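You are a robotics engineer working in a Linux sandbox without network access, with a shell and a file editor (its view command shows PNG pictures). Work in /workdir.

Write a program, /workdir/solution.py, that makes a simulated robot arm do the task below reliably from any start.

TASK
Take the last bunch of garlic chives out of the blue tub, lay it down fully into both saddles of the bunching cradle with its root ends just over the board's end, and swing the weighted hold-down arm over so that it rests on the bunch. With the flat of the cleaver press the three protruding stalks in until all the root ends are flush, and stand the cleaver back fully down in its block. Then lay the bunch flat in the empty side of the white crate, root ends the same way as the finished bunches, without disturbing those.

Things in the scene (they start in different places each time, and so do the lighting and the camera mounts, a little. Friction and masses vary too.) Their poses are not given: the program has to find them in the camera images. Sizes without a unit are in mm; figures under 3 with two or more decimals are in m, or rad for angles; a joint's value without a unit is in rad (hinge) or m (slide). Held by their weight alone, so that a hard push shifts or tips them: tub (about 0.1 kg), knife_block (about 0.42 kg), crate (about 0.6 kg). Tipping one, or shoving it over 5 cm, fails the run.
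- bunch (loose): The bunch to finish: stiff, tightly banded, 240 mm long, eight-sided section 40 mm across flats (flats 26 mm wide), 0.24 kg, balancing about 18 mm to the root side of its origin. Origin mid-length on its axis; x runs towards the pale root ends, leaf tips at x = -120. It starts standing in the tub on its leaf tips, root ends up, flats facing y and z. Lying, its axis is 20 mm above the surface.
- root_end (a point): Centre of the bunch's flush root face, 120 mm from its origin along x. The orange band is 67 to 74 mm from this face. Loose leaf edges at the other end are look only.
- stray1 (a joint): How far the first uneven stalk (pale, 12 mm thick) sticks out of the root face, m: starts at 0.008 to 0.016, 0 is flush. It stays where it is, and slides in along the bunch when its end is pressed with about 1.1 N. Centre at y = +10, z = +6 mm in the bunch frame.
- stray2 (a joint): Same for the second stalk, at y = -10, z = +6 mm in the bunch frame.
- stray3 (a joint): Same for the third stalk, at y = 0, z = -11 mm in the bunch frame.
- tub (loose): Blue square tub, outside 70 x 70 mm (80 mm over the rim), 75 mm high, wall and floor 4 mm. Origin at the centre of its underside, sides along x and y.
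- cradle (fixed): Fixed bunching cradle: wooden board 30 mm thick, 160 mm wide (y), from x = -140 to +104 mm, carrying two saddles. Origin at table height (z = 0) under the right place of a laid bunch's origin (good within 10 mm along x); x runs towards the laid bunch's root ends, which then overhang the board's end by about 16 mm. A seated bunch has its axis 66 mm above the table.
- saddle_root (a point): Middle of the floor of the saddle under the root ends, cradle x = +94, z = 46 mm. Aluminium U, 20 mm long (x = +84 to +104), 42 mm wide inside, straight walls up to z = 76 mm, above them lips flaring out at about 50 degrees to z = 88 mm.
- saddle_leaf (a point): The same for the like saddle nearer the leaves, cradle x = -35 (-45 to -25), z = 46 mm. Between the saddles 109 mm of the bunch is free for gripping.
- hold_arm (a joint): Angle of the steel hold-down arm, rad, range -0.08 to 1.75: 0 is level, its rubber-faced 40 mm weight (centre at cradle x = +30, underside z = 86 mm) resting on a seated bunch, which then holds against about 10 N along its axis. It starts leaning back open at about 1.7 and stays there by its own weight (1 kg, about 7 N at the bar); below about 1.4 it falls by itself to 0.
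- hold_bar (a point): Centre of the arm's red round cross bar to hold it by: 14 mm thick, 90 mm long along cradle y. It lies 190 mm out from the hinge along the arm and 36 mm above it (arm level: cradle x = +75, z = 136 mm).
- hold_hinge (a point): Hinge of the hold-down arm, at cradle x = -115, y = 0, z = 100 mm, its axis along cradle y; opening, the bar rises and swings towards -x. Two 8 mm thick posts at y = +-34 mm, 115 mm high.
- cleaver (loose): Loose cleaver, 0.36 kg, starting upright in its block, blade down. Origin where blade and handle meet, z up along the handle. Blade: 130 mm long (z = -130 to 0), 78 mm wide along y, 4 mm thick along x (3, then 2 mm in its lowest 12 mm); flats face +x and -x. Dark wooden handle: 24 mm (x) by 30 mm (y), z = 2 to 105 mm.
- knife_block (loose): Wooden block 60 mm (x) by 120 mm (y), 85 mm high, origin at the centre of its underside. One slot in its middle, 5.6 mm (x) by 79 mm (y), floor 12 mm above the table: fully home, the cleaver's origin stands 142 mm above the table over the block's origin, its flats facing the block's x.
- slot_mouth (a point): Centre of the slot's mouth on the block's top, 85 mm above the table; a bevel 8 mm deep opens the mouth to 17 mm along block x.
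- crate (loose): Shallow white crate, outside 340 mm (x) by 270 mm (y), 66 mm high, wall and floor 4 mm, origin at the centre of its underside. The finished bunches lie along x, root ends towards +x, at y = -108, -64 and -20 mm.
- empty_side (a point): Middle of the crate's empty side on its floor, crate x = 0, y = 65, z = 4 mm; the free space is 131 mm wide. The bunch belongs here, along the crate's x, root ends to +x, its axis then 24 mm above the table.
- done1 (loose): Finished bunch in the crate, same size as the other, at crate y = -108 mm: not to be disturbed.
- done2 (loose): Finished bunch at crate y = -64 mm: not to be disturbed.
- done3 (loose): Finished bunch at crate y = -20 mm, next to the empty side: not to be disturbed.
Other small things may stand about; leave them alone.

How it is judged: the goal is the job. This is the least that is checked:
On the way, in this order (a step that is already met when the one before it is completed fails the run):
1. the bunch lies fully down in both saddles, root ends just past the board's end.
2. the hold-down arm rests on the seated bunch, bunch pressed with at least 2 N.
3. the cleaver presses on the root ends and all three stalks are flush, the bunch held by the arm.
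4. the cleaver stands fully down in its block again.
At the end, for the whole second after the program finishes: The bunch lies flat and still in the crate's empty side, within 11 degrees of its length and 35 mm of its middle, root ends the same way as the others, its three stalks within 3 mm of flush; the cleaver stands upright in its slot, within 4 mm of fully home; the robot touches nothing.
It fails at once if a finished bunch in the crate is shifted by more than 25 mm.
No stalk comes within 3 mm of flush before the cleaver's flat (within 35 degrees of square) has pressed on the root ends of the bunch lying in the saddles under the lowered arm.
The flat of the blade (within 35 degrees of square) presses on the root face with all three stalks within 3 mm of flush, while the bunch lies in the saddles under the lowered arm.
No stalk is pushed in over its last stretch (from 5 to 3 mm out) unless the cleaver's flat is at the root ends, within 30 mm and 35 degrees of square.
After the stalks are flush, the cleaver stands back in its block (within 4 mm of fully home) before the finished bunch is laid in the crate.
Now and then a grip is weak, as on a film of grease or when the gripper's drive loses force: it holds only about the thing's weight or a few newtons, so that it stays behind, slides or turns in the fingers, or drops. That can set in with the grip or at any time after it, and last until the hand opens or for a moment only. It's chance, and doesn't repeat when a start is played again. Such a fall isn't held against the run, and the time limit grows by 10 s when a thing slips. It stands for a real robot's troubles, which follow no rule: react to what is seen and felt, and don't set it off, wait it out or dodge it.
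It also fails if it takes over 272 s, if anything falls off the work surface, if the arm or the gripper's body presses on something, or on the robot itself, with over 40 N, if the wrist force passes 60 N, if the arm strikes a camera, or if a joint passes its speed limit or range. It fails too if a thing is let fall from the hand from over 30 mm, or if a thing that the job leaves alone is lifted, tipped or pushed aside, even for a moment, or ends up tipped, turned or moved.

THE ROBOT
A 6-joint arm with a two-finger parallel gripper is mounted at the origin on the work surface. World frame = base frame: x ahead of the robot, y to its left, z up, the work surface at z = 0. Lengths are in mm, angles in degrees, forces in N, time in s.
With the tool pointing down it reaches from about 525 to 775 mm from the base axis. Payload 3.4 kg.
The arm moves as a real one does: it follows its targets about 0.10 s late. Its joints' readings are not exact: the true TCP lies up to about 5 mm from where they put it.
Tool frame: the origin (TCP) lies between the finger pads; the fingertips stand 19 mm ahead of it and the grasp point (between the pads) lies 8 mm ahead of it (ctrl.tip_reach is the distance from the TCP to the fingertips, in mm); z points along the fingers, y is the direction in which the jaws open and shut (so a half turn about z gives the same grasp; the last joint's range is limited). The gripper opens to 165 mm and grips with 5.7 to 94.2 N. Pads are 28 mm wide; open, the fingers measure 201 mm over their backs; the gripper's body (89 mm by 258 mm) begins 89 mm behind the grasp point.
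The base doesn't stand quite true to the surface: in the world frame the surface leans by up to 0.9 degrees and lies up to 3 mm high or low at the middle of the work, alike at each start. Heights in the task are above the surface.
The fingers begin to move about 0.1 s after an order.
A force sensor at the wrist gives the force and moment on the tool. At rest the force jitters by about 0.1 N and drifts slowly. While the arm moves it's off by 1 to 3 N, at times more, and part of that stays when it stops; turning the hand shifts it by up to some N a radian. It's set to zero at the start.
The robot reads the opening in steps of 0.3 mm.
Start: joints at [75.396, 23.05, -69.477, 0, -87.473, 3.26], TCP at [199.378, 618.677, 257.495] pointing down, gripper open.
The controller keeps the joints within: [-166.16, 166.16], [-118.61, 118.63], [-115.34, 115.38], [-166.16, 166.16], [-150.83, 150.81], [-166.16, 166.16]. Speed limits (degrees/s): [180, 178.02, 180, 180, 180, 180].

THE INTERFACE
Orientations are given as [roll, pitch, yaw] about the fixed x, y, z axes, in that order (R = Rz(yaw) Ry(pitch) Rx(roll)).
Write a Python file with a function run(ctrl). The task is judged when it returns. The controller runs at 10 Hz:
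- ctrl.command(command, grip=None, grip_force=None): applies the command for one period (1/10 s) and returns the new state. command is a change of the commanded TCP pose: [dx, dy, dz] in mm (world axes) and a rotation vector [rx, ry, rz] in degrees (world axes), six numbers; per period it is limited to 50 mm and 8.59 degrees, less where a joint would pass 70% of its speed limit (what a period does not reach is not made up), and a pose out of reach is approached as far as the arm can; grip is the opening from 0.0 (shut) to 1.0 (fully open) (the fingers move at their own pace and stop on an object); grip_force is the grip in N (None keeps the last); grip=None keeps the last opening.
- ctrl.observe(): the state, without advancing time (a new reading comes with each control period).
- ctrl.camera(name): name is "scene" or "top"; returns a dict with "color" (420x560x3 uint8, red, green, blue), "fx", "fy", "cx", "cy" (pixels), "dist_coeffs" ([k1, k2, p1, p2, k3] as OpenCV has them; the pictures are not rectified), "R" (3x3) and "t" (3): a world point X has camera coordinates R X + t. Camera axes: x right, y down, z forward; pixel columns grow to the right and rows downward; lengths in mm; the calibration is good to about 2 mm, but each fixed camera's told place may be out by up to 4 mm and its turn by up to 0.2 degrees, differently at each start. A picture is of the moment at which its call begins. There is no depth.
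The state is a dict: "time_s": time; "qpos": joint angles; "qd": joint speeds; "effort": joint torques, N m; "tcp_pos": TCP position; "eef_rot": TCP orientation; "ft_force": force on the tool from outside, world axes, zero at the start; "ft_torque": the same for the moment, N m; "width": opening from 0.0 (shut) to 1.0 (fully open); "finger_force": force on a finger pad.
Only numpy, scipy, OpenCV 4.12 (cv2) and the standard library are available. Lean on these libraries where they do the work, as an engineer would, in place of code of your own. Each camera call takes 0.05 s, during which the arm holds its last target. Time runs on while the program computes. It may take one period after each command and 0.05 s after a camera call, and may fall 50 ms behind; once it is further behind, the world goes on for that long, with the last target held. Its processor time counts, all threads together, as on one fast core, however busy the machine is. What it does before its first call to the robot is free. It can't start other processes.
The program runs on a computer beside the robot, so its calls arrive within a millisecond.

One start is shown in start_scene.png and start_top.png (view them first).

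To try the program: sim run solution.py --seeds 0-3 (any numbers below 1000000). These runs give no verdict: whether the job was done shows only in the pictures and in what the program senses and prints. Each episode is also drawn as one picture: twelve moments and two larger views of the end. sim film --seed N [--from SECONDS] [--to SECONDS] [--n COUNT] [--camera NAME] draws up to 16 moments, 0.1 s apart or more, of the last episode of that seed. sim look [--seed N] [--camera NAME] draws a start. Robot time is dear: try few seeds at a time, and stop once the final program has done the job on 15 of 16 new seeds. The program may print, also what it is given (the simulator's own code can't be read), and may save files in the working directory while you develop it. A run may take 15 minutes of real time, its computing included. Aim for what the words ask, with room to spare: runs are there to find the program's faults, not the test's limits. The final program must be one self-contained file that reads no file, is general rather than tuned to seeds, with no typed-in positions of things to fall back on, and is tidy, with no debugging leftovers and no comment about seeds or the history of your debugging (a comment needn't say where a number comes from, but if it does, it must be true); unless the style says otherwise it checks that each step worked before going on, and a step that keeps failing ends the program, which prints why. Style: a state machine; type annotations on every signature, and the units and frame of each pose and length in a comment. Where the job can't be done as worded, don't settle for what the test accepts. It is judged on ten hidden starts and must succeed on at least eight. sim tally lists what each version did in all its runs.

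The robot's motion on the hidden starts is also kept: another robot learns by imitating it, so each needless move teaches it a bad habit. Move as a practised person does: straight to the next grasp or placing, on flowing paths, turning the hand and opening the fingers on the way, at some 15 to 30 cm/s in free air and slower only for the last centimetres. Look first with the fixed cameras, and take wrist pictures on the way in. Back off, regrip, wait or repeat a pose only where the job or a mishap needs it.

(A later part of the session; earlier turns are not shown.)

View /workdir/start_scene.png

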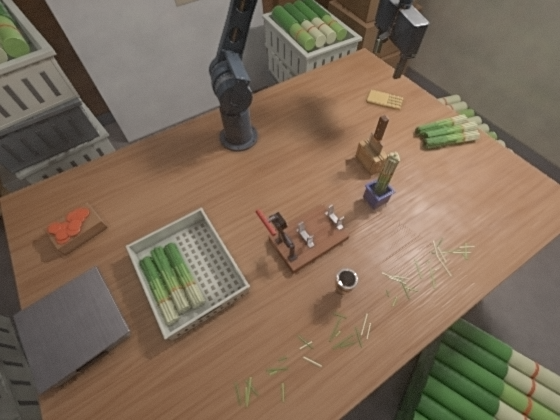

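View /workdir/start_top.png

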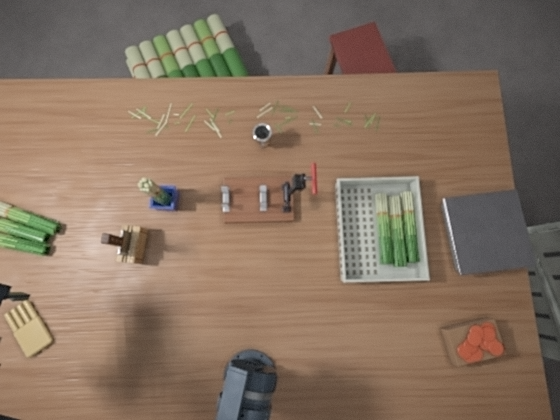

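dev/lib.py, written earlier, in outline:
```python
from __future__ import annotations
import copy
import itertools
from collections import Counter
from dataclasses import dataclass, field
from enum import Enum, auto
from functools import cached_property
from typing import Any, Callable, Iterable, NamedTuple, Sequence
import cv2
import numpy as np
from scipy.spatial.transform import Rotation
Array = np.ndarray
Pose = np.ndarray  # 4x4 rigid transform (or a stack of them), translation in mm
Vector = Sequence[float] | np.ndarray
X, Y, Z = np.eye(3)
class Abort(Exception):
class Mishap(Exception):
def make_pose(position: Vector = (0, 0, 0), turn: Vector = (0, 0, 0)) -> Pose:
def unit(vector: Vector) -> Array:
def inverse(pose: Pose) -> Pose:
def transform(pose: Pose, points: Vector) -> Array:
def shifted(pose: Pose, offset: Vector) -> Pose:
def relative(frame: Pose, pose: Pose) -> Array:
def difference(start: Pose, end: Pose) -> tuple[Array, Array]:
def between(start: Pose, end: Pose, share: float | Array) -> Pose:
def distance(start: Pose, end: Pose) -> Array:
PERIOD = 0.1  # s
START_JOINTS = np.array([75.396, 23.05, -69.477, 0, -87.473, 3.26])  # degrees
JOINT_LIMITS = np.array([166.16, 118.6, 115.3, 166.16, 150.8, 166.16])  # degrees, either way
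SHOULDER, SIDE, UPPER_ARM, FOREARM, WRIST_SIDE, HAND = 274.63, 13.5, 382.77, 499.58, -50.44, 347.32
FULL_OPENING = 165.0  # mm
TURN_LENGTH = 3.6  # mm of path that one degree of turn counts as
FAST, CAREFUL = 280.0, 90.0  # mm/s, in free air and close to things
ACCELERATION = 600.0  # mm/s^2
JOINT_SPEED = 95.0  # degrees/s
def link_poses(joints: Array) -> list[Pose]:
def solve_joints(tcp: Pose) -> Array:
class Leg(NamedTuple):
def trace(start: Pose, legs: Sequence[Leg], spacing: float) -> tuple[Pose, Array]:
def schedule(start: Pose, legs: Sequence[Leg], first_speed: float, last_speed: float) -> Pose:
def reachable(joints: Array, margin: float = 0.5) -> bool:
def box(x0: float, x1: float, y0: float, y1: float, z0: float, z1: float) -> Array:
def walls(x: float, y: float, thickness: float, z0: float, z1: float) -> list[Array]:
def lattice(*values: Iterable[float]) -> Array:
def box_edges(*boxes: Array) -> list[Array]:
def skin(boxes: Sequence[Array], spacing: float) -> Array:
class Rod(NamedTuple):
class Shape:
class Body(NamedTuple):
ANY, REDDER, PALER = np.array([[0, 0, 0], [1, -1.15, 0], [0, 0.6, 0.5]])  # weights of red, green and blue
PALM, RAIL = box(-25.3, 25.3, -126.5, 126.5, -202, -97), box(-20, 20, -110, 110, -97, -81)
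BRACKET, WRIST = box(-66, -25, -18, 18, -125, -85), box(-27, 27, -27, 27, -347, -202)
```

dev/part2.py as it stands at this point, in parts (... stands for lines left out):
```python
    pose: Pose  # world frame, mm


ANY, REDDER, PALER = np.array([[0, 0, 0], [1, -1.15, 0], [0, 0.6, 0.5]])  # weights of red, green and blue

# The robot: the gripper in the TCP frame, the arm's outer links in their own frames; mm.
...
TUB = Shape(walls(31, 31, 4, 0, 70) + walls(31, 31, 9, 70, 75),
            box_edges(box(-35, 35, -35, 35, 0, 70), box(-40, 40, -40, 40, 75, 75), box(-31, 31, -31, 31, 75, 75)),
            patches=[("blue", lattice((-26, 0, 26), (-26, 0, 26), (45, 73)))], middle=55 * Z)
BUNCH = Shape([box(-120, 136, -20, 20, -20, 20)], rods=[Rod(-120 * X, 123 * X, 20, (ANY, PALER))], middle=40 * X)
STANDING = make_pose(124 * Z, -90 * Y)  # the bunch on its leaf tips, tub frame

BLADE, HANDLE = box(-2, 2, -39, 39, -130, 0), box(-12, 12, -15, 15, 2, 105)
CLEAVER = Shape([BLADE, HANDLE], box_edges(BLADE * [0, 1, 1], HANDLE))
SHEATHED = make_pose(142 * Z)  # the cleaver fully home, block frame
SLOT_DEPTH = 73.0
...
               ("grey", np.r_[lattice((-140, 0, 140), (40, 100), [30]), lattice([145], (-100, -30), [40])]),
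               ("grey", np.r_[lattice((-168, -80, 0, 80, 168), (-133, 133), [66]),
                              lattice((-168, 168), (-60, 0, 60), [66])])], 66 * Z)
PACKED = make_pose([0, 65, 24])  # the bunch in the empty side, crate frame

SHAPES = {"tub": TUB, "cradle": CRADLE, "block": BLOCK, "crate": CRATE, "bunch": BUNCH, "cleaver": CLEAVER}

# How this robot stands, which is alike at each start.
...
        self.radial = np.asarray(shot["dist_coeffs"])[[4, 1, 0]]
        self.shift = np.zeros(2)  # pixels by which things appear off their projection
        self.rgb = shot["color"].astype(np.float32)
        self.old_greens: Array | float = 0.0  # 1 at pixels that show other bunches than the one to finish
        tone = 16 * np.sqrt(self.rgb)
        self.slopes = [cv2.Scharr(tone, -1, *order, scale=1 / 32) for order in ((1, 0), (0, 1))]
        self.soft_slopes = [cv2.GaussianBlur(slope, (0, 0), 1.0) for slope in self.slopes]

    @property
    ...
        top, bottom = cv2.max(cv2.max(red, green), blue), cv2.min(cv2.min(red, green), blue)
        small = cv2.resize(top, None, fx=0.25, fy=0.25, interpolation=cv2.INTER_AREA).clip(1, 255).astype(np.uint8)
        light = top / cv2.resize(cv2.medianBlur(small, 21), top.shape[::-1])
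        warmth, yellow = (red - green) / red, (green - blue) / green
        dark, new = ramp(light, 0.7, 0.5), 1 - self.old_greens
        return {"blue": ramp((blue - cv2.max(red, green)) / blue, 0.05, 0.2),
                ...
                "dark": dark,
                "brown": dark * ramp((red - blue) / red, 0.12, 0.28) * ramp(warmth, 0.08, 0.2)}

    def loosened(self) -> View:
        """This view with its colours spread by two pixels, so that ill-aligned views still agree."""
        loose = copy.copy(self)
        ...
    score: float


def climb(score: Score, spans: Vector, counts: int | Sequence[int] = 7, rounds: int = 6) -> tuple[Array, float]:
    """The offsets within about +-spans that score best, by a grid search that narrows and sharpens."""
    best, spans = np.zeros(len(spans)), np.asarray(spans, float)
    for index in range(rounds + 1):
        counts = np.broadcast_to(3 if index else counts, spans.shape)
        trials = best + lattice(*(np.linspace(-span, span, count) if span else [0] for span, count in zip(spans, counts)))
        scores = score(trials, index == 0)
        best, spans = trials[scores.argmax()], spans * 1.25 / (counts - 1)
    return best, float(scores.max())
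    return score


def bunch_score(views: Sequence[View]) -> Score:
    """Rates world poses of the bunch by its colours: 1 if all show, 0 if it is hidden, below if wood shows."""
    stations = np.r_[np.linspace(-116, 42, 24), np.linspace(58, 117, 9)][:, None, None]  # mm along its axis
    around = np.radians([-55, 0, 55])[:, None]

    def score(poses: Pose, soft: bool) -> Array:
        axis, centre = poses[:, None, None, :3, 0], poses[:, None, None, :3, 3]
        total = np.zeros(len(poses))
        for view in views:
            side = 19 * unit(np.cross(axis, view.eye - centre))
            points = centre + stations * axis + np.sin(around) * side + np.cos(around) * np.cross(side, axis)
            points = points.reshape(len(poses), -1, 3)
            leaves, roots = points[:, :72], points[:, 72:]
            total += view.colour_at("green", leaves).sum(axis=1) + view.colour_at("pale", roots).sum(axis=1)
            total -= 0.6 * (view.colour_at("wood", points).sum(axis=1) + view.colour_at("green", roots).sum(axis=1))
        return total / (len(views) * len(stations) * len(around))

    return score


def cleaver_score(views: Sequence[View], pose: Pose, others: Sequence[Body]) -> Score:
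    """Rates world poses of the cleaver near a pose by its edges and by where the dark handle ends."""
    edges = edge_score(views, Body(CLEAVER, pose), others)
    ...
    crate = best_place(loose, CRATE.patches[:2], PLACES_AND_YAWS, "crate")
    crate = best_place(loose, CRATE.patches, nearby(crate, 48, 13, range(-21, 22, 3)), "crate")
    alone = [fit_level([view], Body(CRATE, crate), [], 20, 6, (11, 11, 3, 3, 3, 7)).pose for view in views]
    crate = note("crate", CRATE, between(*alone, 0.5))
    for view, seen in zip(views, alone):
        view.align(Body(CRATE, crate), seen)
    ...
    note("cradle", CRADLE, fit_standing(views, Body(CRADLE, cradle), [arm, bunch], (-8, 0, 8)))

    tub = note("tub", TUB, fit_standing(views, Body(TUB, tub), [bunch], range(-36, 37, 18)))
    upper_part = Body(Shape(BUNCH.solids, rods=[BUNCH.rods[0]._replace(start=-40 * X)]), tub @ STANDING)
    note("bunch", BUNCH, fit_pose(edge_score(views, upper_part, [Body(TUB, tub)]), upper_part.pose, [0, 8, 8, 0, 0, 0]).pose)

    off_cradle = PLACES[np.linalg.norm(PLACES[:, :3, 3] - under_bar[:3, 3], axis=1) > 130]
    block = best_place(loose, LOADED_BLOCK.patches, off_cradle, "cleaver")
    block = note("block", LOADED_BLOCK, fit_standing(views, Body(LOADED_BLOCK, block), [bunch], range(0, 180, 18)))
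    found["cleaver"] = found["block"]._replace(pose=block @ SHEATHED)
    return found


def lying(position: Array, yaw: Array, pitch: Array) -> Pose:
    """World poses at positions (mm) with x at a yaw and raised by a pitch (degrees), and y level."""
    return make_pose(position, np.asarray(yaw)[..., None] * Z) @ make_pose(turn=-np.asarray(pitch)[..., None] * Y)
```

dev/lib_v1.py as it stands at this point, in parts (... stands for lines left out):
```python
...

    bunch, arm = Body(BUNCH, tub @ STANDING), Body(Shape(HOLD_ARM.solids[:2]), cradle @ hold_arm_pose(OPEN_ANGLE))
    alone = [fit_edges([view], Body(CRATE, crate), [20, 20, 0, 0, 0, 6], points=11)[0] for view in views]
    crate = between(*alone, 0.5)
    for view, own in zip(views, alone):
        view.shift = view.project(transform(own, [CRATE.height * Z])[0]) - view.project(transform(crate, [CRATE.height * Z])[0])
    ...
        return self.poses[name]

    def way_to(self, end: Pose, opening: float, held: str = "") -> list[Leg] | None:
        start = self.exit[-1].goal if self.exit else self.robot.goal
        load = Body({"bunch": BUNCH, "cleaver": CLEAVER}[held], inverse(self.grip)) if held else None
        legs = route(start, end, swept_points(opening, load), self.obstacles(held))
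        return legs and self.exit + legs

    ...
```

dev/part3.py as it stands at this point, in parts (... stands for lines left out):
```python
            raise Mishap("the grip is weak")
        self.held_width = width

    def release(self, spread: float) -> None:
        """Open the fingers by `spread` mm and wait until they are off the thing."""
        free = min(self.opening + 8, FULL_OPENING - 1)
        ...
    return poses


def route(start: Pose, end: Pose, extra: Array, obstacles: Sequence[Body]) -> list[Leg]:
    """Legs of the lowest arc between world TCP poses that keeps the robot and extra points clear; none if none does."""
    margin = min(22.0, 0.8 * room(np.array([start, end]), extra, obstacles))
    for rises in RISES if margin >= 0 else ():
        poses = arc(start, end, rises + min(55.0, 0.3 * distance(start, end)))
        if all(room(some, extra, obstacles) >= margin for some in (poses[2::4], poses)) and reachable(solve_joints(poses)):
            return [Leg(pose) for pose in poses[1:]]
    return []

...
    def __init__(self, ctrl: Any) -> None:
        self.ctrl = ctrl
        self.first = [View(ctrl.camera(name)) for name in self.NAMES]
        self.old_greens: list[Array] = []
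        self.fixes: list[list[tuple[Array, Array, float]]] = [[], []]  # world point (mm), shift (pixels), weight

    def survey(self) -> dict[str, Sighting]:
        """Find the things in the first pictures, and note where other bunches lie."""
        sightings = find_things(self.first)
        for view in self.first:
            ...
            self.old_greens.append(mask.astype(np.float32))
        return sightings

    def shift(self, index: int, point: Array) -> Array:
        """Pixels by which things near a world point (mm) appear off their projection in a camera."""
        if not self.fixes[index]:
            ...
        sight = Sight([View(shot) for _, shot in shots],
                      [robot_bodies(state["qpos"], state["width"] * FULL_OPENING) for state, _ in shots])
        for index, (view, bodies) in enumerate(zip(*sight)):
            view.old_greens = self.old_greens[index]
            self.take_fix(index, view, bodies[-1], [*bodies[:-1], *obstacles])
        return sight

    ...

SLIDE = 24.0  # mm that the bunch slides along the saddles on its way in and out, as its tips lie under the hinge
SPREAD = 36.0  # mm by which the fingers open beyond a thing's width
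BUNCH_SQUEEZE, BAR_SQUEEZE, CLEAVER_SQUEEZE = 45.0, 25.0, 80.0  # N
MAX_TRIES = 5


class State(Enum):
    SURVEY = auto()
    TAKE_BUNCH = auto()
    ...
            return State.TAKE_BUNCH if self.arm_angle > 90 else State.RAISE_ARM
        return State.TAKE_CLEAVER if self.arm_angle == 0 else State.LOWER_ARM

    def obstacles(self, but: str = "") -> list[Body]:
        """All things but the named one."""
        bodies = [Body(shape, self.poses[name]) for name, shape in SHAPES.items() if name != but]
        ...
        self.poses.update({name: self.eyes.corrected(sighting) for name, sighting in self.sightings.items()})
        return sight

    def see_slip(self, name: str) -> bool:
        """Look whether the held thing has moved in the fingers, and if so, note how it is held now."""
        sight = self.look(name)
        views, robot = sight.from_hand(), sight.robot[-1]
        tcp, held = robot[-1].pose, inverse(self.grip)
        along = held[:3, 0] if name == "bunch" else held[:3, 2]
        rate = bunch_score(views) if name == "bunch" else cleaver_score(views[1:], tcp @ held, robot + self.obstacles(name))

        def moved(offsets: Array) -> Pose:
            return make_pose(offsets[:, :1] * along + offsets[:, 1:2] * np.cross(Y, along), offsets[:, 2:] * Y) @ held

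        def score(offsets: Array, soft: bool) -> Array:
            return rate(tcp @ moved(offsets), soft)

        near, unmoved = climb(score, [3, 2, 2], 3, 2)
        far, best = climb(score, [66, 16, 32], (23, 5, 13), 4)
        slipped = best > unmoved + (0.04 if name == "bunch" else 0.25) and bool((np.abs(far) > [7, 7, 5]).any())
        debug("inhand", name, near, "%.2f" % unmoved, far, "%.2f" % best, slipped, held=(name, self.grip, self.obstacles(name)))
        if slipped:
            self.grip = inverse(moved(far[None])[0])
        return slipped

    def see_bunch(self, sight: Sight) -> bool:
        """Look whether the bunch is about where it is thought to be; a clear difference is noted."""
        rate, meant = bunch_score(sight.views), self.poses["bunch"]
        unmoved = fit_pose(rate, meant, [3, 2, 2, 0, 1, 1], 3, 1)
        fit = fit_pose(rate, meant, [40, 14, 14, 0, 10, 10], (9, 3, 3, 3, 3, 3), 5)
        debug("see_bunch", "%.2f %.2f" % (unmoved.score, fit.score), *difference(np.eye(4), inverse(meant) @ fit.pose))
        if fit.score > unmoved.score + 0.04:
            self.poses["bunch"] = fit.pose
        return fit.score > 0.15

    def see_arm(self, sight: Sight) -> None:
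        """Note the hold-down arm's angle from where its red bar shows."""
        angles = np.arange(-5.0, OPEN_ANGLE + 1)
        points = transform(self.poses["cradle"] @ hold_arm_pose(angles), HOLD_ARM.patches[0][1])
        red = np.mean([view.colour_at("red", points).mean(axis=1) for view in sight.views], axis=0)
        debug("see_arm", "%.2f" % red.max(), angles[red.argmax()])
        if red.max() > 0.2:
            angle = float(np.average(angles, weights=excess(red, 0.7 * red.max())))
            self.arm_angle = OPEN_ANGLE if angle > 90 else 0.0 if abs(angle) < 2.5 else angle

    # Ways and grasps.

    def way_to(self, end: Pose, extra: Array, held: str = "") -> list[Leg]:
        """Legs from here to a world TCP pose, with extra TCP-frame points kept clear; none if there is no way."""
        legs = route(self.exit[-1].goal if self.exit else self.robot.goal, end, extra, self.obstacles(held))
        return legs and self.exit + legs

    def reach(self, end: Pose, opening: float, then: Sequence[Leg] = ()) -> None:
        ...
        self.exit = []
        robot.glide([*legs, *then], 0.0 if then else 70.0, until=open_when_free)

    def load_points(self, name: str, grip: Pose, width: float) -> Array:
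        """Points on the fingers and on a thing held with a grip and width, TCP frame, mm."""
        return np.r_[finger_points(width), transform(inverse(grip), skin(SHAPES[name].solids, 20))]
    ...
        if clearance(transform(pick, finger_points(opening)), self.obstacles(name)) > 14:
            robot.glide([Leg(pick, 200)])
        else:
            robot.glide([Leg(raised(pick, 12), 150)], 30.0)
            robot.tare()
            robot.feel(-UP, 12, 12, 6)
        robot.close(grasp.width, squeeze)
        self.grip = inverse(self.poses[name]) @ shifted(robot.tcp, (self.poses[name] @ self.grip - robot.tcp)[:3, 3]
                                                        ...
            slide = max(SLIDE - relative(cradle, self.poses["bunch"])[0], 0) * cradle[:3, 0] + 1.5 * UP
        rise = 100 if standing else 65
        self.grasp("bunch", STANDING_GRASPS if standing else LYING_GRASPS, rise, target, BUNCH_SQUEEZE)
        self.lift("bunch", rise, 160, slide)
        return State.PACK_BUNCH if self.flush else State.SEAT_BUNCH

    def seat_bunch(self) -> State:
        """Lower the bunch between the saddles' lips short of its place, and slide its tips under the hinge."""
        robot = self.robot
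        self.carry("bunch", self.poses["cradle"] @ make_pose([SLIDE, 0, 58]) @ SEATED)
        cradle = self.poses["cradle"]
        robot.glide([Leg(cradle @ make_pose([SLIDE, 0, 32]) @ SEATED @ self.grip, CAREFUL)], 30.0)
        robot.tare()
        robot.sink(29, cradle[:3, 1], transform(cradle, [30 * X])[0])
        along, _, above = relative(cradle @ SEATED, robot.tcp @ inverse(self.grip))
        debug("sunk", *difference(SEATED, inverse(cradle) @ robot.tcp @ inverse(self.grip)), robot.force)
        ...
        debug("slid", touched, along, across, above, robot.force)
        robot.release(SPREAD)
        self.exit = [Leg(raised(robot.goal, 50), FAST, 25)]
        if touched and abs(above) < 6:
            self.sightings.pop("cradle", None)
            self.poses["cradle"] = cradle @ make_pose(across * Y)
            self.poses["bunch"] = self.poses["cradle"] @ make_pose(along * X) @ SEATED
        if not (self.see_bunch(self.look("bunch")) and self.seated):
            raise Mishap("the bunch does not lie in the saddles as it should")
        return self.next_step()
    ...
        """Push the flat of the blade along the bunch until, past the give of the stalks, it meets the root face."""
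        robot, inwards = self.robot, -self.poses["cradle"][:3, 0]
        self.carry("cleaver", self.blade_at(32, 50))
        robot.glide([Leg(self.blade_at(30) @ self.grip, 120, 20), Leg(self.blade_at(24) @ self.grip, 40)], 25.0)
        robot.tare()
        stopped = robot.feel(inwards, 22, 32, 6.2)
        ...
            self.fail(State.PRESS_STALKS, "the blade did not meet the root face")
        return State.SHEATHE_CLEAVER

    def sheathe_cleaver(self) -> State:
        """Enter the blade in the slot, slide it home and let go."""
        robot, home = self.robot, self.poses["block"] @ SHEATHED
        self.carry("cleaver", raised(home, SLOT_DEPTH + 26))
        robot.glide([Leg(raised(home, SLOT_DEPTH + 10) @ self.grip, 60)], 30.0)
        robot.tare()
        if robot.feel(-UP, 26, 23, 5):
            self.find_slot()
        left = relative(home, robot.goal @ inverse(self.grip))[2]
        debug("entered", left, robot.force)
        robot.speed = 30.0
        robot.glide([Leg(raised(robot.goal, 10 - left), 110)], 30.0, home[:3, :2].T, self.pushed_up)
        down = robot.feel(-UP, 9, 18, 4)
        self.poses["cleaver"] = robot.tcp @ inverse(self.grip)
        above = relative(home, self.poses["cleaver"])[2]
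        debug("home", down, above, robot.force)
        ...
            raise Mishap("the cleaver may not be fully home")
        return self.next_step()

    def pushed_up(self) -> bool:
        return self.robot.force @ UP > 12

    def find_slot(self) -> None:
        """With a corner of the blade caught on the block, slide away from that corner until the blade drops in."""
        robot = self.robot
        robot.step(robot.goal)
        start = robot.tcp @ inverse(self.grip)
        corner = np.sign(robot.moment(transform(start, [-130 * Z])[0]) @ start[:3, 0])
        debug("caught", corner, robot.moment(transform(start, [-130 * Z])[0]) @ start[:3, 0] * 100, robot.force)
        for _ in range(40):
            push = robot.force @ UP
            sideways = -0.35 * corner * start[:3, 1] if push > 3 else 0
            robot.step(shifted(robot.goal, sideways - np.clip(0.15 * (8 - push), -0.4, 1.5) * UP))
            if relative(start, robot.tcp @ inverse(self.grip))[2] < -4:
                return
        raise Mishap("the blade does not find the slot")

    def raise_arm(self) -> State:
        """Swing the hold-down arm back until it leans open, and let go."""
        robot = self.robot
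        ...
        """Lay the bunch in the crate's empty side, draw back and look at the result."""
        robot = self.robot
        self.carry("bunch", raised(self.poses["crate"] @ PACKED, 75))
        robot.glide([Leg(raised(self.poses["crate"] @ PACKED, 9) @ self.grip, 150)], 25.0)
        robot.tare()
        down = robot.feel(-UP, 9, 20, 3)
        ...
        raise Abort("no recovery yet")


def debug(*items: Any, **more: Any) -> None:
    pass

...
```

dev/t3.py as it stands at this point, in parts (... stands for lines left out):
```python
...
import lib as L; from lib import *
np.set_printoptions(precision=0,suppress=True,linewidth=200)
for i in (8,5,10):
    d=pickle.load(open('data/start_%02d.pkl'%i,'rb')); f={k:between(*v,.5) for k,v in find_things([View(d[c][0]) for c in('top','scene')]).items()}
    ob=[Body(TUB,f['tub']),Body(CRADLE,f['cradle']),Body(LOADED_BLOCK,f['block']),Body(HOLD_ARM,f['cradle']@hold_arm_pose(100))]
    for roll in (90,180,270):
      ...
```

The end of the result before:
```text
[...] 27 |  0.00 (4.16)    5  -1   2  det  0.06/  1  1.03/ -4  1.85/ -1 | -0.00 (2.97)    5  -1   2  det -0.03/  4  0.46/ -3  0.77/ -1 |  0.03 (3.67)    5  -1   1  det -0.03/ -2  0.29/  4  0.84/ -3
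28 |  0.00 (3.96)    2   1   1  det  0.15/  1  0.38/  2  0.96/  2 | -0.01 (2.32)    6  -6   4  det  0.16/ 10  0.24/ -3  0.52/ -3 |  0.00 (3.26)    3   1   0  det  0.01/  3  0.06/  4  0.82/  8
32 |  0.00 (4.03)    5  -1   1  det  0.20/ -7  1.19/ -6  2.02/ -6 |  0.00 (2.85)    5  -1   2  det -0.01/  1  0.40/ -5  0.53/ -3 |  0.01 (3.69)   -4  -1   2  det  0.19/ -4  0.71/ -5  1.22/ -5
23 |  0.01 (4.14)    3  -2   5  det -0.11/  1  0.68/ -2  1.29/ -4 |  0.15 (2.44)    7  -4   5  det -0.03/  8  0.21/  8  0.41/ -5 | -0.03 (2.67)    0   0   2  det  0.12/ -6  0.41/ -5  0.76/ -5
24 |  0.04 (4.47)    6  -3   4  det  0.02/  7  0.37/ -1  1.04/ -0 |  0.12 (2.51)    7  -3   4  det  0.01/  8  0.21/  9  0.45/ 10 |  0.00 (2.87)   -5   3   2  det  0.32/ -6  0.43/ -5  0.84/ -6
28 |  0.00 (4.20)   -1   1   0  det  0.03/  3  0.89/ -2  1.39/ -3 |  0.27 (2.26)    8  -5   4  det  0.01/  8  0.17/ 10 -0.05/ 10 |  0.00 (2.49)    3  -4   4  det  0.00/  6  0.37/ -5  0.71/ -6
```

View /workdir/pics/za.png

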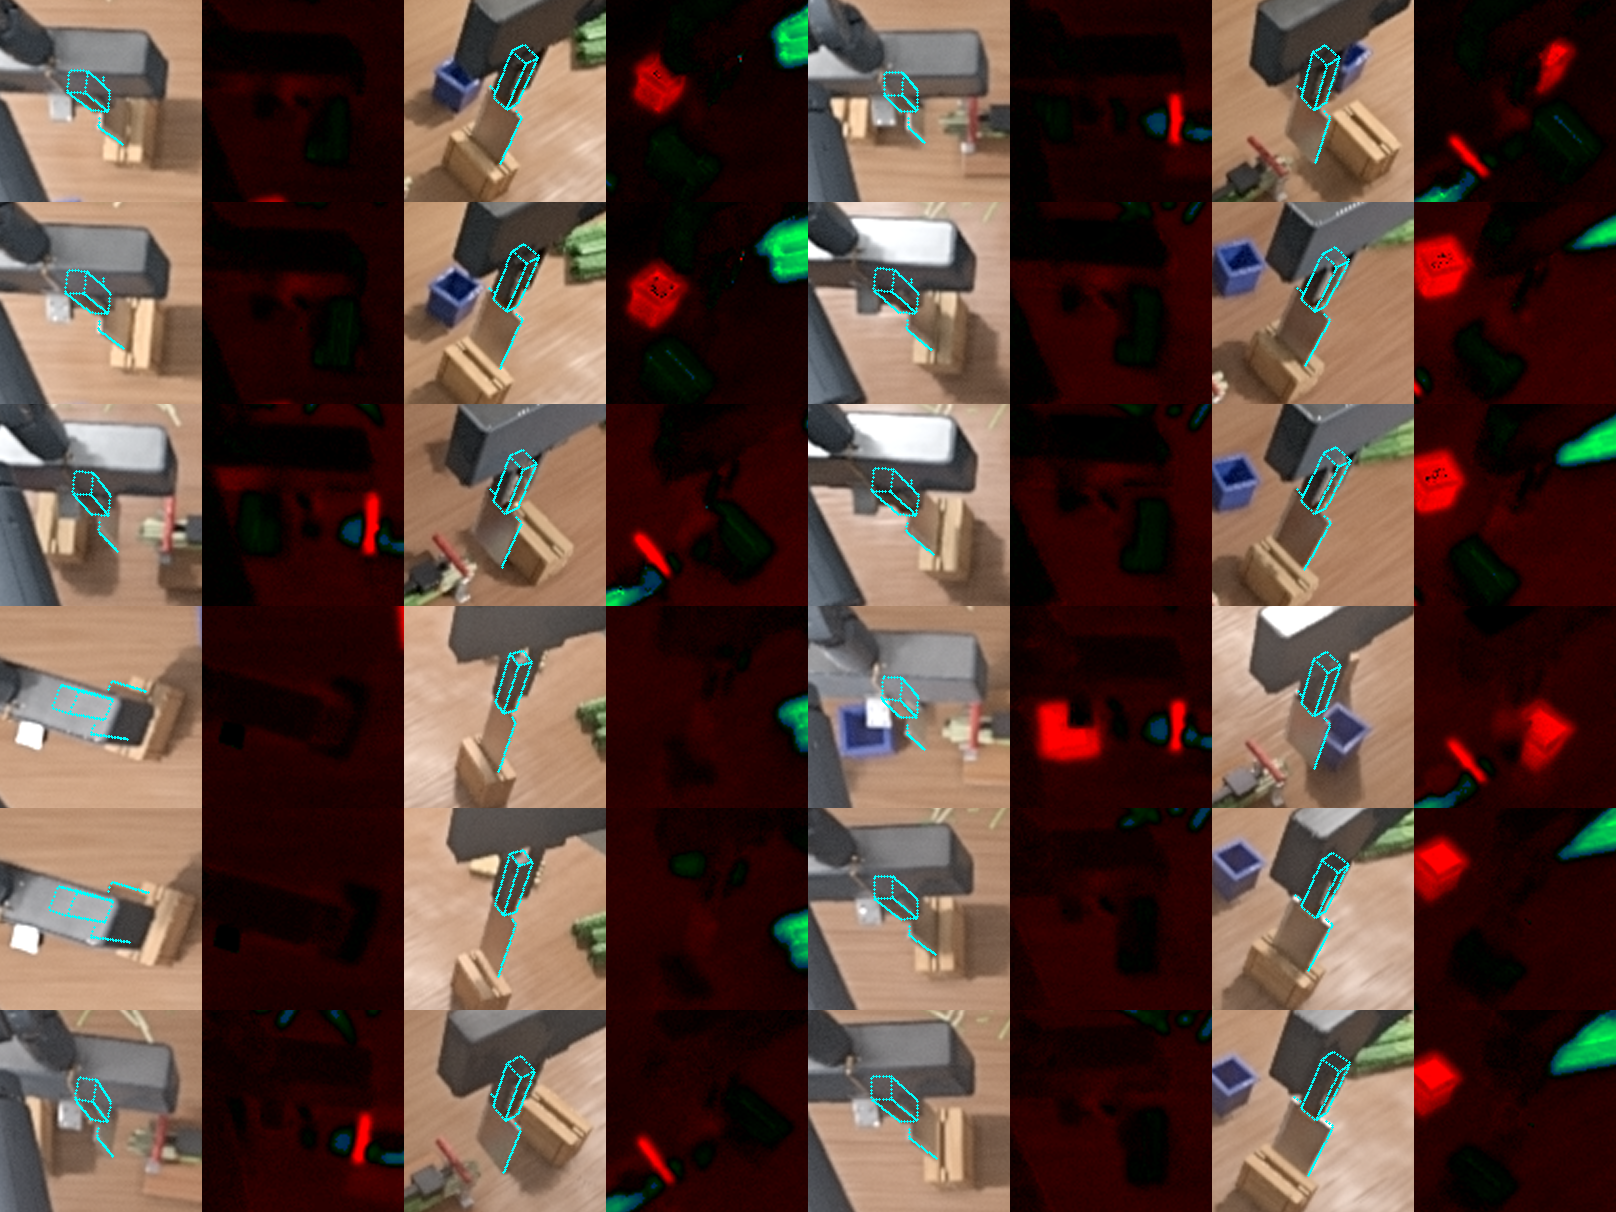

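```bash
cd /workdir; python3 - <<'E'
def edit(path,pairs):
    s=open(path).read()
    for a,b in pairs:
        if isinstance(a,tuple):
            i=s.index(a[0]); j=s.index(a[1],i) if a[1] else len(s); s=s[:i]+b+s[j:]
        else:
            assert s.count(a)==1,(s.count(a),a); s=s.replace(a,b)
    open(path,'w').write(s)
open('dev/ed.py','w').write('''def edit(path,pairs):
    s=open(path).read()
    for a,b in pairs:
        if isinstance(a,tuple):
            i=s.index(a[0]); j=s.index(a[1],i) if a[1] else len(s); s=s[:i]+b+s[j:]
        else:
            assert s.count(a)==1,(s.count(a),a); s=s.replace(a,b)
    open(path,'w').write(s)
''')
edit('dev/part2.py',[
('ANY, REDDER, PALER = np.array([[0, 0, 0], [1, -1.15, 0], [0, 0.6, 0.5]])  # weights of red, green and blue',
 '# Tints, as weights of red, green and blue.\nANY, REDDER, GREENER, PALER = np.array([[0, 0, 0], [1, -1.15, 0], [-0.6, 1.2, -0.6], [0, 0.6, 0.5]])'),
('BUNCH = Shape([box(-120, 136, -20, 20, -20, 20)], rods=[Rod(-120 * X, 123 * X, 20, (ANY, PALER))], middle=40 * X)',
 '''BUNCH = Shape([box(-120, 136, -20, 20, -20, 20)], rods=[Rod(-120 * X, 123 * X, 20, (GREENER, GREENER))], middle=40 * X)
BUNCH_TOP = Shape(BUNCH.solids, rods=[Rod(-40 * X, 123 * X, 20, (ANY, PALER))])  # what shows of it above the tub'''),
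('box_edges(BLADE * [0, 1, 1], HANDLE))','box_edges(BLADE, HANDLE))'),
('''        self.old_greens: Array | float = 0.0  # 1 at pixels that show other bunches than the one to finish
        tone = 16 * np.sqrt(self.rgb)
''','''        tone = 16 * np.sqrt(self.rgb)
        self.greenness = cv2.transform(tone, GREENER[None])
'''),
(('        warmth, yellow =','    def loosened'),'''        warmth, dark = (red - green) / red, ramp(light, 0.7, 0.5)
        return {"blue": ramp((blue - cv2.max(red, green)) / blue, 0.05, 0.2),
                "red": ramp(warmth, 0.24, 0.36) * ramp((green - blue) / (red - green).clip(1), 0.32, 0.2),
                "green": ramp(self.greenness, 10, 22),
                "greenish": ramp(self.greenness, 3, 9),
                "grey": ramp(1 - bottom / top, 0.25, 0.15) * ramp(light, 0.5, 0.7),
                "dark": dark,
                "brown": dark * ramp((red - blue) / red, 0.12, 0.28) * ramp(warmth, 0.08, 0.2)}

'''),
(('def bunch_score','def cleaver_score'),'''def bunch_score(views: Sequence[View]) -> Score:
    """Rates any world poses of the bunch by its colours, from 0 to 1."""
    stations = np.r_[np.linspace(-116, 42, 16), np.linspace(58, 117, 6)][:, None, None]  # mm along its axis
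    around = np.radians([-50, 0, 50])[:, None]

    def score(poses: Pose, soft: bool) -> Array:
        axis, centre = poses[:, None, None, :3, 0], poses[:, None, None, :3, 3]
        total = np.zeros(len(poses))
        for view in views:
            side = 19 * unit(np.cross(axis, view.eye - centre))
            points = centre + stations * axis + np.sin(around) * side + np.cos(around) * np.cross(side, axis)
            green, greenish = (view.colour_at(colour, points.reshape(len(poses), -1, 3)) for colour in ("green", "greenish"))
            total += np.c_[(green + greenish)[:, :48] / 2, (greenish - 0.7 * green)[:, 48:]].mean(axis=1)
        return total / len(views)

    return score


'''),
(('    upper_part = Body(','    off_cradle'),'''    bunch = Body(BUNCH_TOP, tub @ STANDING)
    note("bunch", BUNCH, fit_pose(edge_score(views, bunch, [Body(TUB, tub)]), bunch.pose, [0, 8, 8, 0, 0, 0]).pose)

'''),
('''    crate = note("crate", CRATE, between(*alone, 0.5))''','''    crate = between(*alone, 0.5)'''),
(('def lying(',None),'''def lying(position: Array, yaw: Array | float, pitch: Array | float) -> Pose:
    """World poses at positions (mm) with x at a yaw and raised by a pitch (degrees), and y along the surface."""
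    turn = SURFACE @ make_pose(turn=np.asarray(yaw)[..., None] * Z) @ make_pose(turn=-np.asarray(pitch)[..., None] * Y)
    return shifted(turn, position - SURFACE[:3, 3])


def heading(pose: Pose) -> tuple[float, float]:
    """Yaw and pitch (degrees) of a world pose's x axis over the surface."""
    x, y, z = pose[:3, 0] @ SURFACE[:3, :3]
    return np.degrees(np.arctan2(y, x)), np.degrees(np.arcsin(z))


def middle_of(views: Sequence[View], colour: str, name: str) -> Array:
    """Middle (world frame, mm) of the place above the surface at which both views show a colour."""
    spots = np.concatenate([raised(PLACES, level) for level in range(12, 140, 16)])[:, :3, 3]
    match = np.min([view.colour_at(colour, spots.reshape(8, -1, 3)).ravel() for view in views], axis=0)
    spots = spots[match > 0.5]
    if len(spots) < 8:
        raise Mishap(f"the {name} is not to be seen")
    near = np.linalg.norm(spots[:, None] - spots[:: len(spots) // 300 + 1], axis=2) < 80
    return spots[near[:, near.sum(axis=0).argmax()]].mean(axis=0)


def search_bunch(views: Sequence[View], last: Pose, others: Sequence[Body]) -> Pose:
    """World pose of the bunch, near its last world pose or wherever it has fallen."""
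    colours = bunch_score(views)
    yaw, pitch, along = lattice(range(0, 360, 10), range(-40, 51, 10), (10, 35, 60)).T
    trials = lying(middle_of(views, "green", "bunch"), yaw, pitch) @ make_pose(np.outer(along, X))
    starts = [last, *trials[np.argsort(-colours(trials, True))[:4]]]
    pose, score = best_fit(fit_pose(colours, start, [16, 14, 14, 0, 8, 8], 3, 4) for start in starts)
    debug("search", "%.2f" % score, pose[:3, 3], heading(pose))
    if score < 0.4:
        raise Mishap("the bunch is not to be seen")
    for spans in ([14, 6, 6, 0, 4, 4], [4, 3, 3, 0, 2, 2]):
        pose = fit_pose(edge_score(views, Body(BUNCH, pose), others), pose, spans, 3, 5).pose
    (yaw, pitch), level = heading(pose), height(pose[:3, 3])
    debug("search", pose[:3, 3], level, yaw, pitch)
    if pitch > 55:
        return pose
    rest = min(RESTING_LEVELS, key=lambda option: abs(option - level))
    if abs(pitch) > 6 or abs(rest - level) > 10:
        return lying(pose[:3, 3], yaw, pitch)
    return fit_level(views, Body(BUNCH, lying(pose[:3, 3] + (rest - level) * UP, yaw, 0)), others, 6, 3).pose


def search_cleaver(views: Sequence[View], home: Pose, others: Sequence[Body]) -> Pose:
    """World pose of the cleaver, at its home (a world pose) or wherever it has fallen."""
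    handle = [("brown", lattice([0], [0], range(15, 100, 12)))]
    match = colour_match([view.loosened() for view in views], handle, home[None])[0]
    debug("search cleaver", "%.2f" % match)
    if match > 0.4:
        return home
    raise Abort("not yet")
'''),
('''PACKED = make_pose([0, 65, 24])  # the bunch in the empty side, crate frame
''','''PACKED = make_pose([0, 65, 24])  # the bunch in the empty side, crate frame
RESTING_LEVELS = (21.0, 50.0, 66.0)  # height of the bunch's axis on the table or crate floor, the board, the saddles
'''),
])
edit('dev/part3.py',[
(('    def feel(','    def sink('),'''    def descend(self, legs: Sequence[Leg], end_speed: float, soft: Array = NO_AXES) -> None:
        """Glide down along the legs, stopping early on a contact; if there is none, the sensor is left tared."""
        self.tare()
        self.glide(legs, end_speed, soft, lambda: self.force @ UP > 10)
        if self.force @ UP <= 10:
            self.tare()

    def feel(self, direction: Array, quick: float, most: float, stop_force: float, soft: Array = NO_AXES,
             contact: Array | None = None) -> bool:
        """Creep along a world direction; whether something pushes back with stop_force (N) within `most` mm.

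        The first `quick` mm go faster. The hand yields along the `soft` world axes. If the world point of
        contact (mm) is known, the push is taken from the moment, which is far less noisy than the force.
        """
        def resisted() -> bool:
            if contact is None:
                return -self.force @ direction > stop_force
            sensor = transform(self.tcp, [SENSOR])[0]
            lever = np.cross(direction, contact - sensor) / 1000
            return self.moment(sensor) @ lever / (lever @ lever) > stop_force

        way, self.speed = 0.0, 0.0
        while True:
            if resisted() or way >= most:
                self.step(self.goal)
                if resisted() or way >= most:
                    return resisted()
            stride = float(np.clip(0.5 * (quick - way), 1.0, 3.0))
            self.step(shifted(self.goal, stride * direction + self.give(soft)))
            way += stride

'''),
('''def route(start: Pose, end: Pose, extra: Array, obstacles: Sequence[Body]) -> list[Leg]:
    """Legs of the lowest arc between world TCP poses that keeps the robot and extra points clear; none if none does."""
''','''def route(start: Pose, end: Pose, extra: Array, obstacles: Sequence[Body], rising: bool = True) -> list[Leg]:
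    """Legs of the lowest arc between world TCP poses that keeps the robot and extra TCP-frame points clear.

    The arc starts upwards if the hand is already `rising`. There are no legs if no arc is clear.
    """
'''),
('''        poses = arc(start, end, rises + min(55.0, 0.3 * distance(start, end)))
        if all(room(some, extra, obstacles) >= margin for some in (poses[2::4], poses)) and reachable(solve_joints(poses)):
''','''        poses = arc(start, end, rises + min(55.0, 0.3 * distance(start, end)) * np.array([rising, 1]))
        clear = all(room(some, extra, obstacles) >= margin for some in (poses[2::4], poses))
        if clear and reachable(solve_joints(poses)):
'''),
('        self.old_greens: list[Array] = []\n','        self.backdrops: list[Array] = []  # how green each pixel is without the bunch\n'),
(('        """Find the things in the first pictures, and note','    def shift('),'''        """Find the things in the first pictures, and note what else is green in them."""
        sightings = find_things(self.first)
        for view in self.first:
            backdrop = cv2.dilate(view.greenness.clip(0), np.ones((5, 5)))
            ends = view.project(transform(sightings["bunch"].pose, [-120 * X, 136 * X])).round().astype(int)
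            self.backdrops.append(cv2.line(backdrop, *map(tuple, ends.tolist()), 0, 30))
        return sightings

'''),
('            view.old_greens = self.old_greens[index]\n','            view.greenness -= self.backdrops[index]\n'),
(('    def see_slip(','    def see_arm('),'''    def see_slip(self, name: str) -> bool:
        """Look whether the held thing has slid or turned between the pads, and if so, note how it is held now."""
        sight = self.look(name)
        views, robot = sight.from_hand(), sight.robot[-1]
        held, jaws = robot[-1].pose @ inverse(self.grip), robot[-1].pose[:3, 1]
        pivot = transform(robot[-1].pose, [8 * Z])[0]
        if name == "bunch":
            along, rate, doubt = held[:3, 0], edge_score(views, Body(BUNCH, held), robot), 0.12
        else:  # the hand hides the cleaver from the top camera
            along, rate, doubt = held[:3, 2], cleaver_score(views[1:], held, robot + self.obstacles(name)), 0.3

        def moved(offsets: Array) -> Pose:
            slide = offsets[:, :1] * along + offsets[:, 1:2] * np.cross(jaws, along)
            return make_pose(pivot + slide, offsets[:, 2:] * jaws) @ shifted(held, -pivot)

        def score(offsets: Array, soft: bool) -> Array:
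            return rate(moved(offsets), soft)

        _, unmoved = climb(score, [3, 3, 2], 3, 3)
        if along @ UP > 0.7:  # upright, it can only slide down
            offset, best = climb(score, [36, 3, 3], (19, 3, 3), 4, centre=[-36, 0, 0])
        else:
            offset, best = climb(score, [60, 16, 40], (25, 5, 17), 4)
        slipped = best > unmoved + doubt and bool((np.abs(offset) > [8, 10, 7]).any())
        debug("inhand", name, "%.2f +%.2f" % (unmoved, best - unmoved), offset, slipped, held=(name, self.grip, self.obstacles(name)))
        if slipped:
            self.grip = inverse(moved(offset[None])[0]) @ robot[-1].pose
        return slipped

    def see_bunch(self) -> float:
        """Look at the bunch just laid down, note if it is clearly off its place, and tell how plainly it shows."""
        sight, meant = self.look("bunch"), self.poses["bunch"]
        rate = edge_score(sight.views, Body(BUNCH, meant), sight.robot[-1])
        unmoved = fit_pose(rate, meant, [3, 3, 0, 0, 0, 1], 3, 3)
        fit = fit_pose(rate, meant, [45, 12, 0, 0, 0, 8], (19, 7, 3, 3, 3, 5), 4)
        debug("see_bunch", "%.2f +%.2f" % (unmoved.score, fit.score - unmoved.score), *difference(np.eye(4), inverse(meant) @ fit.pose))
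        if fit.score > unmoved.score + 0.12:
            self.poses["bunch"] = fit.pose
        return fit.score

'''),
('''        legs = route(self.exit[-1].goal if self.exit else self.robot.goal, end, extra, self.obstacles(held))
''','''        start = self.exit[-1].goal if self.exit else self.robot.goal
        legs = route(start, end, extra, self.obstacles(held), rising=bool(self.exit))
'''),
('''            robot.glide([Leg(raised(pick, 12), 150)], 30.0)
            robot.tare()
''','''            robot.descend([Leg(raised(pick, 12), 150)], 30.0)
'''),
('''        robot.glide([Leg(cradle @ make_pose([SLIDE, 0, 32]) @ SEATED @ self.grip, CAREFUL)], 30.0)
        robot.tare()
''','''        robot.descend([Leg(cradle @ make_pose([SLIDE, 0, 32]) @ SEATED @ self.grip, CAREFUL)], 30.0)
'''),
('if touched and abs(above) < 6:','if touched and -9 < above < 6:'),
('if not (self.see_bunch(self.look("bunch")) and self.seated):','if self.see_bunch() < 1 or not self.seated:'),
(('        robot.glide([Leg(self.blade_at(30)','    def sheathe_cleaver'),'''        robot.descend([Leg(self.blade_at(30) @ self.grip, 120, 20), Leg(self.blade_at(24) @ self.grip, 40)], 25.0)
        stopped = robot.feel(inwards, 22, 33, PRESS_FORCE, contact=transform(self.poses["bunch"], [120 * X])[0])
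        gap = relative(self.blade_at(0), robot.tcp @ inverse(self.grip))[0]
        debug("pressed", stopped, gap, robot.force @ inwards)
        self.exit = [Leg(self.blade_at(22) @ self.grip, 120, 15), Leg(self.blade_at(26, 50) @ self.grip, 200, 20)]
        if not stopped or gap > 7:
            raise Mishap("the blade did not meet the root face")
        self.flush, self.poses["bunch"] = True, shifted(self.poses["bunch"], -gap * inwards)
        return State.SHEATHE_CLEAVER

'''),
('''        robot.glide([Leg(raised(home, SLOT_DEPTH + 10) @ self.grip, 60)], 30.0)
        robot.tare()
''','''        robot.squeeze = SLOT_SQUEEZE
        robot.descend([Leg(raised(home, SLOT_DEPTH + 10) @ self.grip, 60)], 30.0)
'''),
('''        robot.glide([Leg(raised(robot.goal, 10 - left), 110)], 30.0, home[:3, :2].T, self.pushed_up)
        down = robot.feel(-UP, 9, 18, 4)
''','''        robot.descend([Leg(raised(robot.goal, 14 - left), 110)], 30.0, home[:3, :2].T)
        down = robot.feel(-UP, 13, 24, 4)
'''),
(('    def pushed_up(','    def raise_arm('),'''    def find_slot(self) -> None:
        """With a corner of the blade caught on the block, slide along the slot until the blade drops in."""
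        robot = self.robot
        start = robot.tcp @ inverse(self.grip)
        corner = np.sign(robot.moment(transform(start, [-130 * Z])[0]) @ start[:3, 0])
        debug("caught", corner, robot.moment(transform(start, [-130 * Z])[0]) @ start[:3, 0] * 100, robot.force)
        for stride in -corner * np.repeat([0.4, -0.5, 0.6, -0.6], [10, 16, 26, 40]):
            robot.step(shifted(robot.goal, stride * start[:3, 1] - np.clip(0.1 * (4 - robot.force @ UP), -0.5, 1) * UP))
            if relative(start, robot.tcp @ inverse(self.grip))[2] < -4:
                return
        raise Mishap("the blade does not find the slot")

'''),
(('        robot.glide([Leg(raised(self.poses["crate"] @ PACKED, 9)','def debug('),'''        robot.descend([Leg(raised(self.poses["crate"] @ PACKED, 20) @ self.grip, 150)], 30.0)
        down = robot.feel(-UP, 20, 32, 3)
        self.poses["bunch"] = robot.tcp @ inverse(self.grip)
        debug("packed", down, relative(self.poses["crate"] @ PACKED, self.poses["bunch"]))
        robot.release(24)
        robot.glide([Leg(raised(robot.goal, 100))])
        self.see_bunch()
        if not (down and self.packed):
            raise Mishap("the bunch does not lie in the crate as it should")
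        return self.next_step()

    def recover(self) -> State:
        """Try again with what is still in the hand, or else stand aside and find out how things lie."""
        robot, name = self.robot, self.handled
        if robot.settle() and name != "arm":
            lowest = height(transform(robot.tcp @ inverse(self.grip), skin(SHAPES[name].solids, 50))).min()
            self.exit = self.exit or [Leg(raised(robot.goal, max(110 - lowest, 5)), CAREFUL, 10)]
            return self.placing_step()
        if not robot.order:
            robot.release(SPREAD)
        self.exit = self.exit or [Leg(raised(robot.goal, 85), 150, 15)]
        self.stand_aside()
        sight = self.look(name)
        self.see_arm(sight)
        for loose in ("tub", "block", "crate"):
            self.see_shove(sight, loose)
        others = sight.robot[-1] + self.obstacles(name)
        if name == "bunch":
            self.poses[name] = search_bunch(sight.views, self.poses[name], others)
        elif name == "cleaver":
            self.poses[name] = search_cleaver(sight.views, self.poses["block"] @ SHEATHED, others)
        return self.next_step()


'''),
('''    def see_arm(''','''    def see_shove(self, sight: Sight, name: str) -> None:
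        """Note if a thing that stands loose on the surface has clearly been pushed off its place."""
        body, others = Body(SHAPES[name], self.poses[name]), sight.robot[-1] + self.obstacles(name)
        unmoved, fit = fit_level(sight.views, body, others, 3, 2, 3), fit_level(sight.views, body, others, 24, 12, 9)
        debug("see_shove", name, "%.2f +%.2f" % (unmoved.score, fit.score - unmoved.score), *difference(body.pose, fit.pose))
        if fit.score > unmoved.score + 0.25:
            self.sightings.pop(name, None)
            self.poses[name] = fit.pose
            if name == "block" and self.handled != "cleaver":
                self.sightings.pop("cleaver", None)
                self.poses["cleaver"] = fit.pose @ SHEATHED

    def see_arm('''),
('''    def load_points(''','''    def stand_aside(self) -> None:
        """Take the empty hand to the nearest lookout from which it hides little of the surface where it is now."""
        robot = self.robot
        here = solve_joints(robot.goal[None])[0]
        spot = robot.goal[:3, 3] - height(robot.goal[:3, 3]) * UP
        points = spot + lattice(range(-150, 151, 50), range(-150, 151, 50), [30])
        lookouts = [np.r_[np.clip(here[0] + turn, -75, 75), LOOKOUT, here[5]] for turn in range(-60, 61, 10)]

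        def cost(joints: Array) -> float:
            bodies = robot_bodies(joints, robot.opening)
            return abs(joints[0] - here[0]) + 5 * sum(hidden(points, view.eye, bodies).sum() for view in self.eyes.first)

        end = link_poses(min(lookouts, key=cost))[-1]
        self.reach(end, robot.order, [Leg(end)])

    def load_points('''),
('''    def obstacles(''','''    def placing_step(self) -> State:
        """Where the thing in the hand belongs."""
        if self.handled == "cleaver":
            return State.SHEATHE_CLEAVER
        return State.PACK_BUNCH if self.flush else State.SEAT_BUNCH

    def obstacles('''),
('''        self.lift("bunch", rise, 160, slide)
        return State.PACK_BUNCH if self.flush else State.SEAT_BUNCH
''','''        self.lift("bunch", rise, 160 if standing else 110, slide)
        return self.placing_step()
'''),
('''    def release(''','''    def settle(self) -> bool:
        """Stand still for a moment; whether the hand then still holds its thing."""
        width, self.held_width, self.speed = self.held_width, None, 0.0
        for _ in range(3):
            self.step(self.goal)
        if width is not None and self.opening > 8:
            self.held_width = min(width, self.opening)
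        return self.held_width is not None

    def release('''),
('''BUNCH_SQUEEZE, BAR_SQUEEZE, CLEAVER_SQUEEZE = 45.0, 25.0, 80.0  # N
''','''BUNCH_SQUEEZE, BAR_SQUEEZE, CLEAVER_SQUEEZE = 45.0, 25.0, 80.0  # N
SLOT_SQUEEZE = 30.0  # N, light enough for the slot to turn the blade upright in the fingers
PRESS_FORCE = 6.0  # N, between what moves the three stalks and what moves the held-down bunch
LOOKOUT = (18.0, -61.0, 0.0, -101.0)  # joints 2 to 5 with the hand high and pointing down, degrees
'''),
])
edit('dev/part2.py',[
(('def climb(','    for index in range(rounds'),'''def climb(score: Score, spans: Vector, counts: int | Sequence[int] = 7, rounds: int = 6,
          centre: Vector | float = 0.0) -> tuple[Array, float]:
    """The offsets within about +-spans of a centre that score best, by a grid search that narrows and sharpens."""
    best, spans = np.zeros(len(spans)) + centre, np.asarray(spans, float)
'''),
('''        trials = best + lattice(*(np.linspace(-span, span, count) if span else [0] for span, count in zip(spans, counts)))
''','''        trials = best + spans * lattice(*(np.linspace(-1, 1, n) if span else [0] for span, n in zip(spans, counts)))
'''),
])
E
cp dev/lib.py dev/lib_v2.py; cat dev/core.py dev/part2.py dev/part3.py > dev/lib.py
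cat > dev/cmp.py <<'E'
import sys,pickle; sys.path.insert(0,'dev')
import lib as A, lib_v2 as B, numpy as np
np.set_printoptions(precision=1,suppress=True,linewidth=200)
for i in range(20):
    d=pickle.load(open('data/start_%02d.pkl'%i,'rb'))
    a,b=[M.find_things([M.View(d[n][0]) for n in ('top','scene')]) for M in (A,B)]
    print(i,*['%s %.1f %.1f'%(n,*map(np.linalg.norm,A.difference(a[n].pose,b[n].pose))) for n in a])
E
python3 dev/cmp.py
```

```text
0 crate 0.0 0.0 cradle 0.0 0.0 tub 0.0 0.0 bunch 0.0 0.0 block 0.7 0.2 cleaver 0.7 0.2
1 crate 0.0 0.0 cradle 0.0 0.0 tub 0.0 0.0 bunch 0.0 0.0 block 0.2 0.3 cleaver 0.2 0.3
2 crate 0.0 0.0 cradle 0.0 0.0 tub 0.0 0.0 bunch 0.0 0.0 block 0.5 0.2 cleaver 0.5 0.2
3 crate 0.0 0.0 cradle 0.0 0.0 tub 0.0 0.0 bunch 0.0 0.0 block 0.6 0.0 cleaver 0.6 0.0
4 crate 0.0 0.0 cradle 0.0 0.0 tub 0.0 0.0 bunch 0.0 0.0 block 0.4 1.1 cleaver 0.4 1.1
5 crate 0.0 0.0 cradle 0.0 0.0 tub 0.0 0.0 bunch 0.0 0.0 block 0.4 0.7 cleaver 0.4 0.7
6 crate 0.0 0.0 cradle 0.0 0.0 tub 0.0 0.0 bunch 0.0 0.0 block 0.1 0.4 cleaver 0.1 0.4
7 crate 0.0 0.0 cradle 0.0 0.0 tub 0.0 0.0 bunch 0.0 0.0 block 0.4 0.4 cleaver 0.4 0.4
8 crate 0.0 0.0 cradle 0.0 0.0 tub 0.0 0.0 bunch 0.0 0.0 block 0.3 0.7 cleaver 0.3 0.7
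9 crate 0.0 0.0 cradle 0.0 0.0 tub 0.0 0.0 bunch 0.0 0.0 block 0.3 0.2 cleaver 0.3 0.2
10 crate 0.0 0.0 cradle 0.0 0.0 tub 0.0 0.0 bunch 0.0 0.0 block 0.5 0.1 cleaver 0.5 0.1
11 crate 0.0 0.0 cradle 0.0 0.0 tub 0.0 0.0 bunch 0.0 0.0 block 0.5 0.0 cleaver 0.5 0.0
12 crate 0.0 0.0 cradle 0.0 0.0 tub 0.0 0.0 bunch 0.0 0.0 block 4.0 2.6 cleaver 4.0 2.6
13 crate 0.0 0.0 cradle 0.0 0.0 tub 0.0 0.0 bunch 0.0 0.0 block 0.6 1.5 cleaver 0.6 1.5
14 crate 0.0 0.0 cradle 0.0 0.0 tub 0.0 0.0 bunch 0.0 0.0 block 1.1 0.3 cleaver 1.1 0.3
15 crate 0.0 0.0 cradle 0.0 0.0 tub 0.0 0.0 bunch 0.0 0.0 block 0.4 0.8 cleaver 0.4 0.8
16 crate 0.0 0.0 cradle 0.0 0.0 tub 0.0 0.0 bunch 0.0 0.0 block 0.2 0.2 cleaver 0.2 0.2
17 crate 0.0 0.0 cradle 0.0 0.0 tub 0.0 0.0 bunch 0.0 0.0 block 0.5 0.6 cleaver 0.5 0.6
18 crate 0.0 0.0 cradle 0.0 0.0 tub 0.0 0.0 bunch 0.0 0.0 block 0.2 0.0 cleaver 0.2 0.0
19 crate 0.0 0.0 cradle 0.0 0.0 tub 0.0 0.0 bunch 0.0 0.0 block 0.5 0.9 cleaver 0.5 0.9
```

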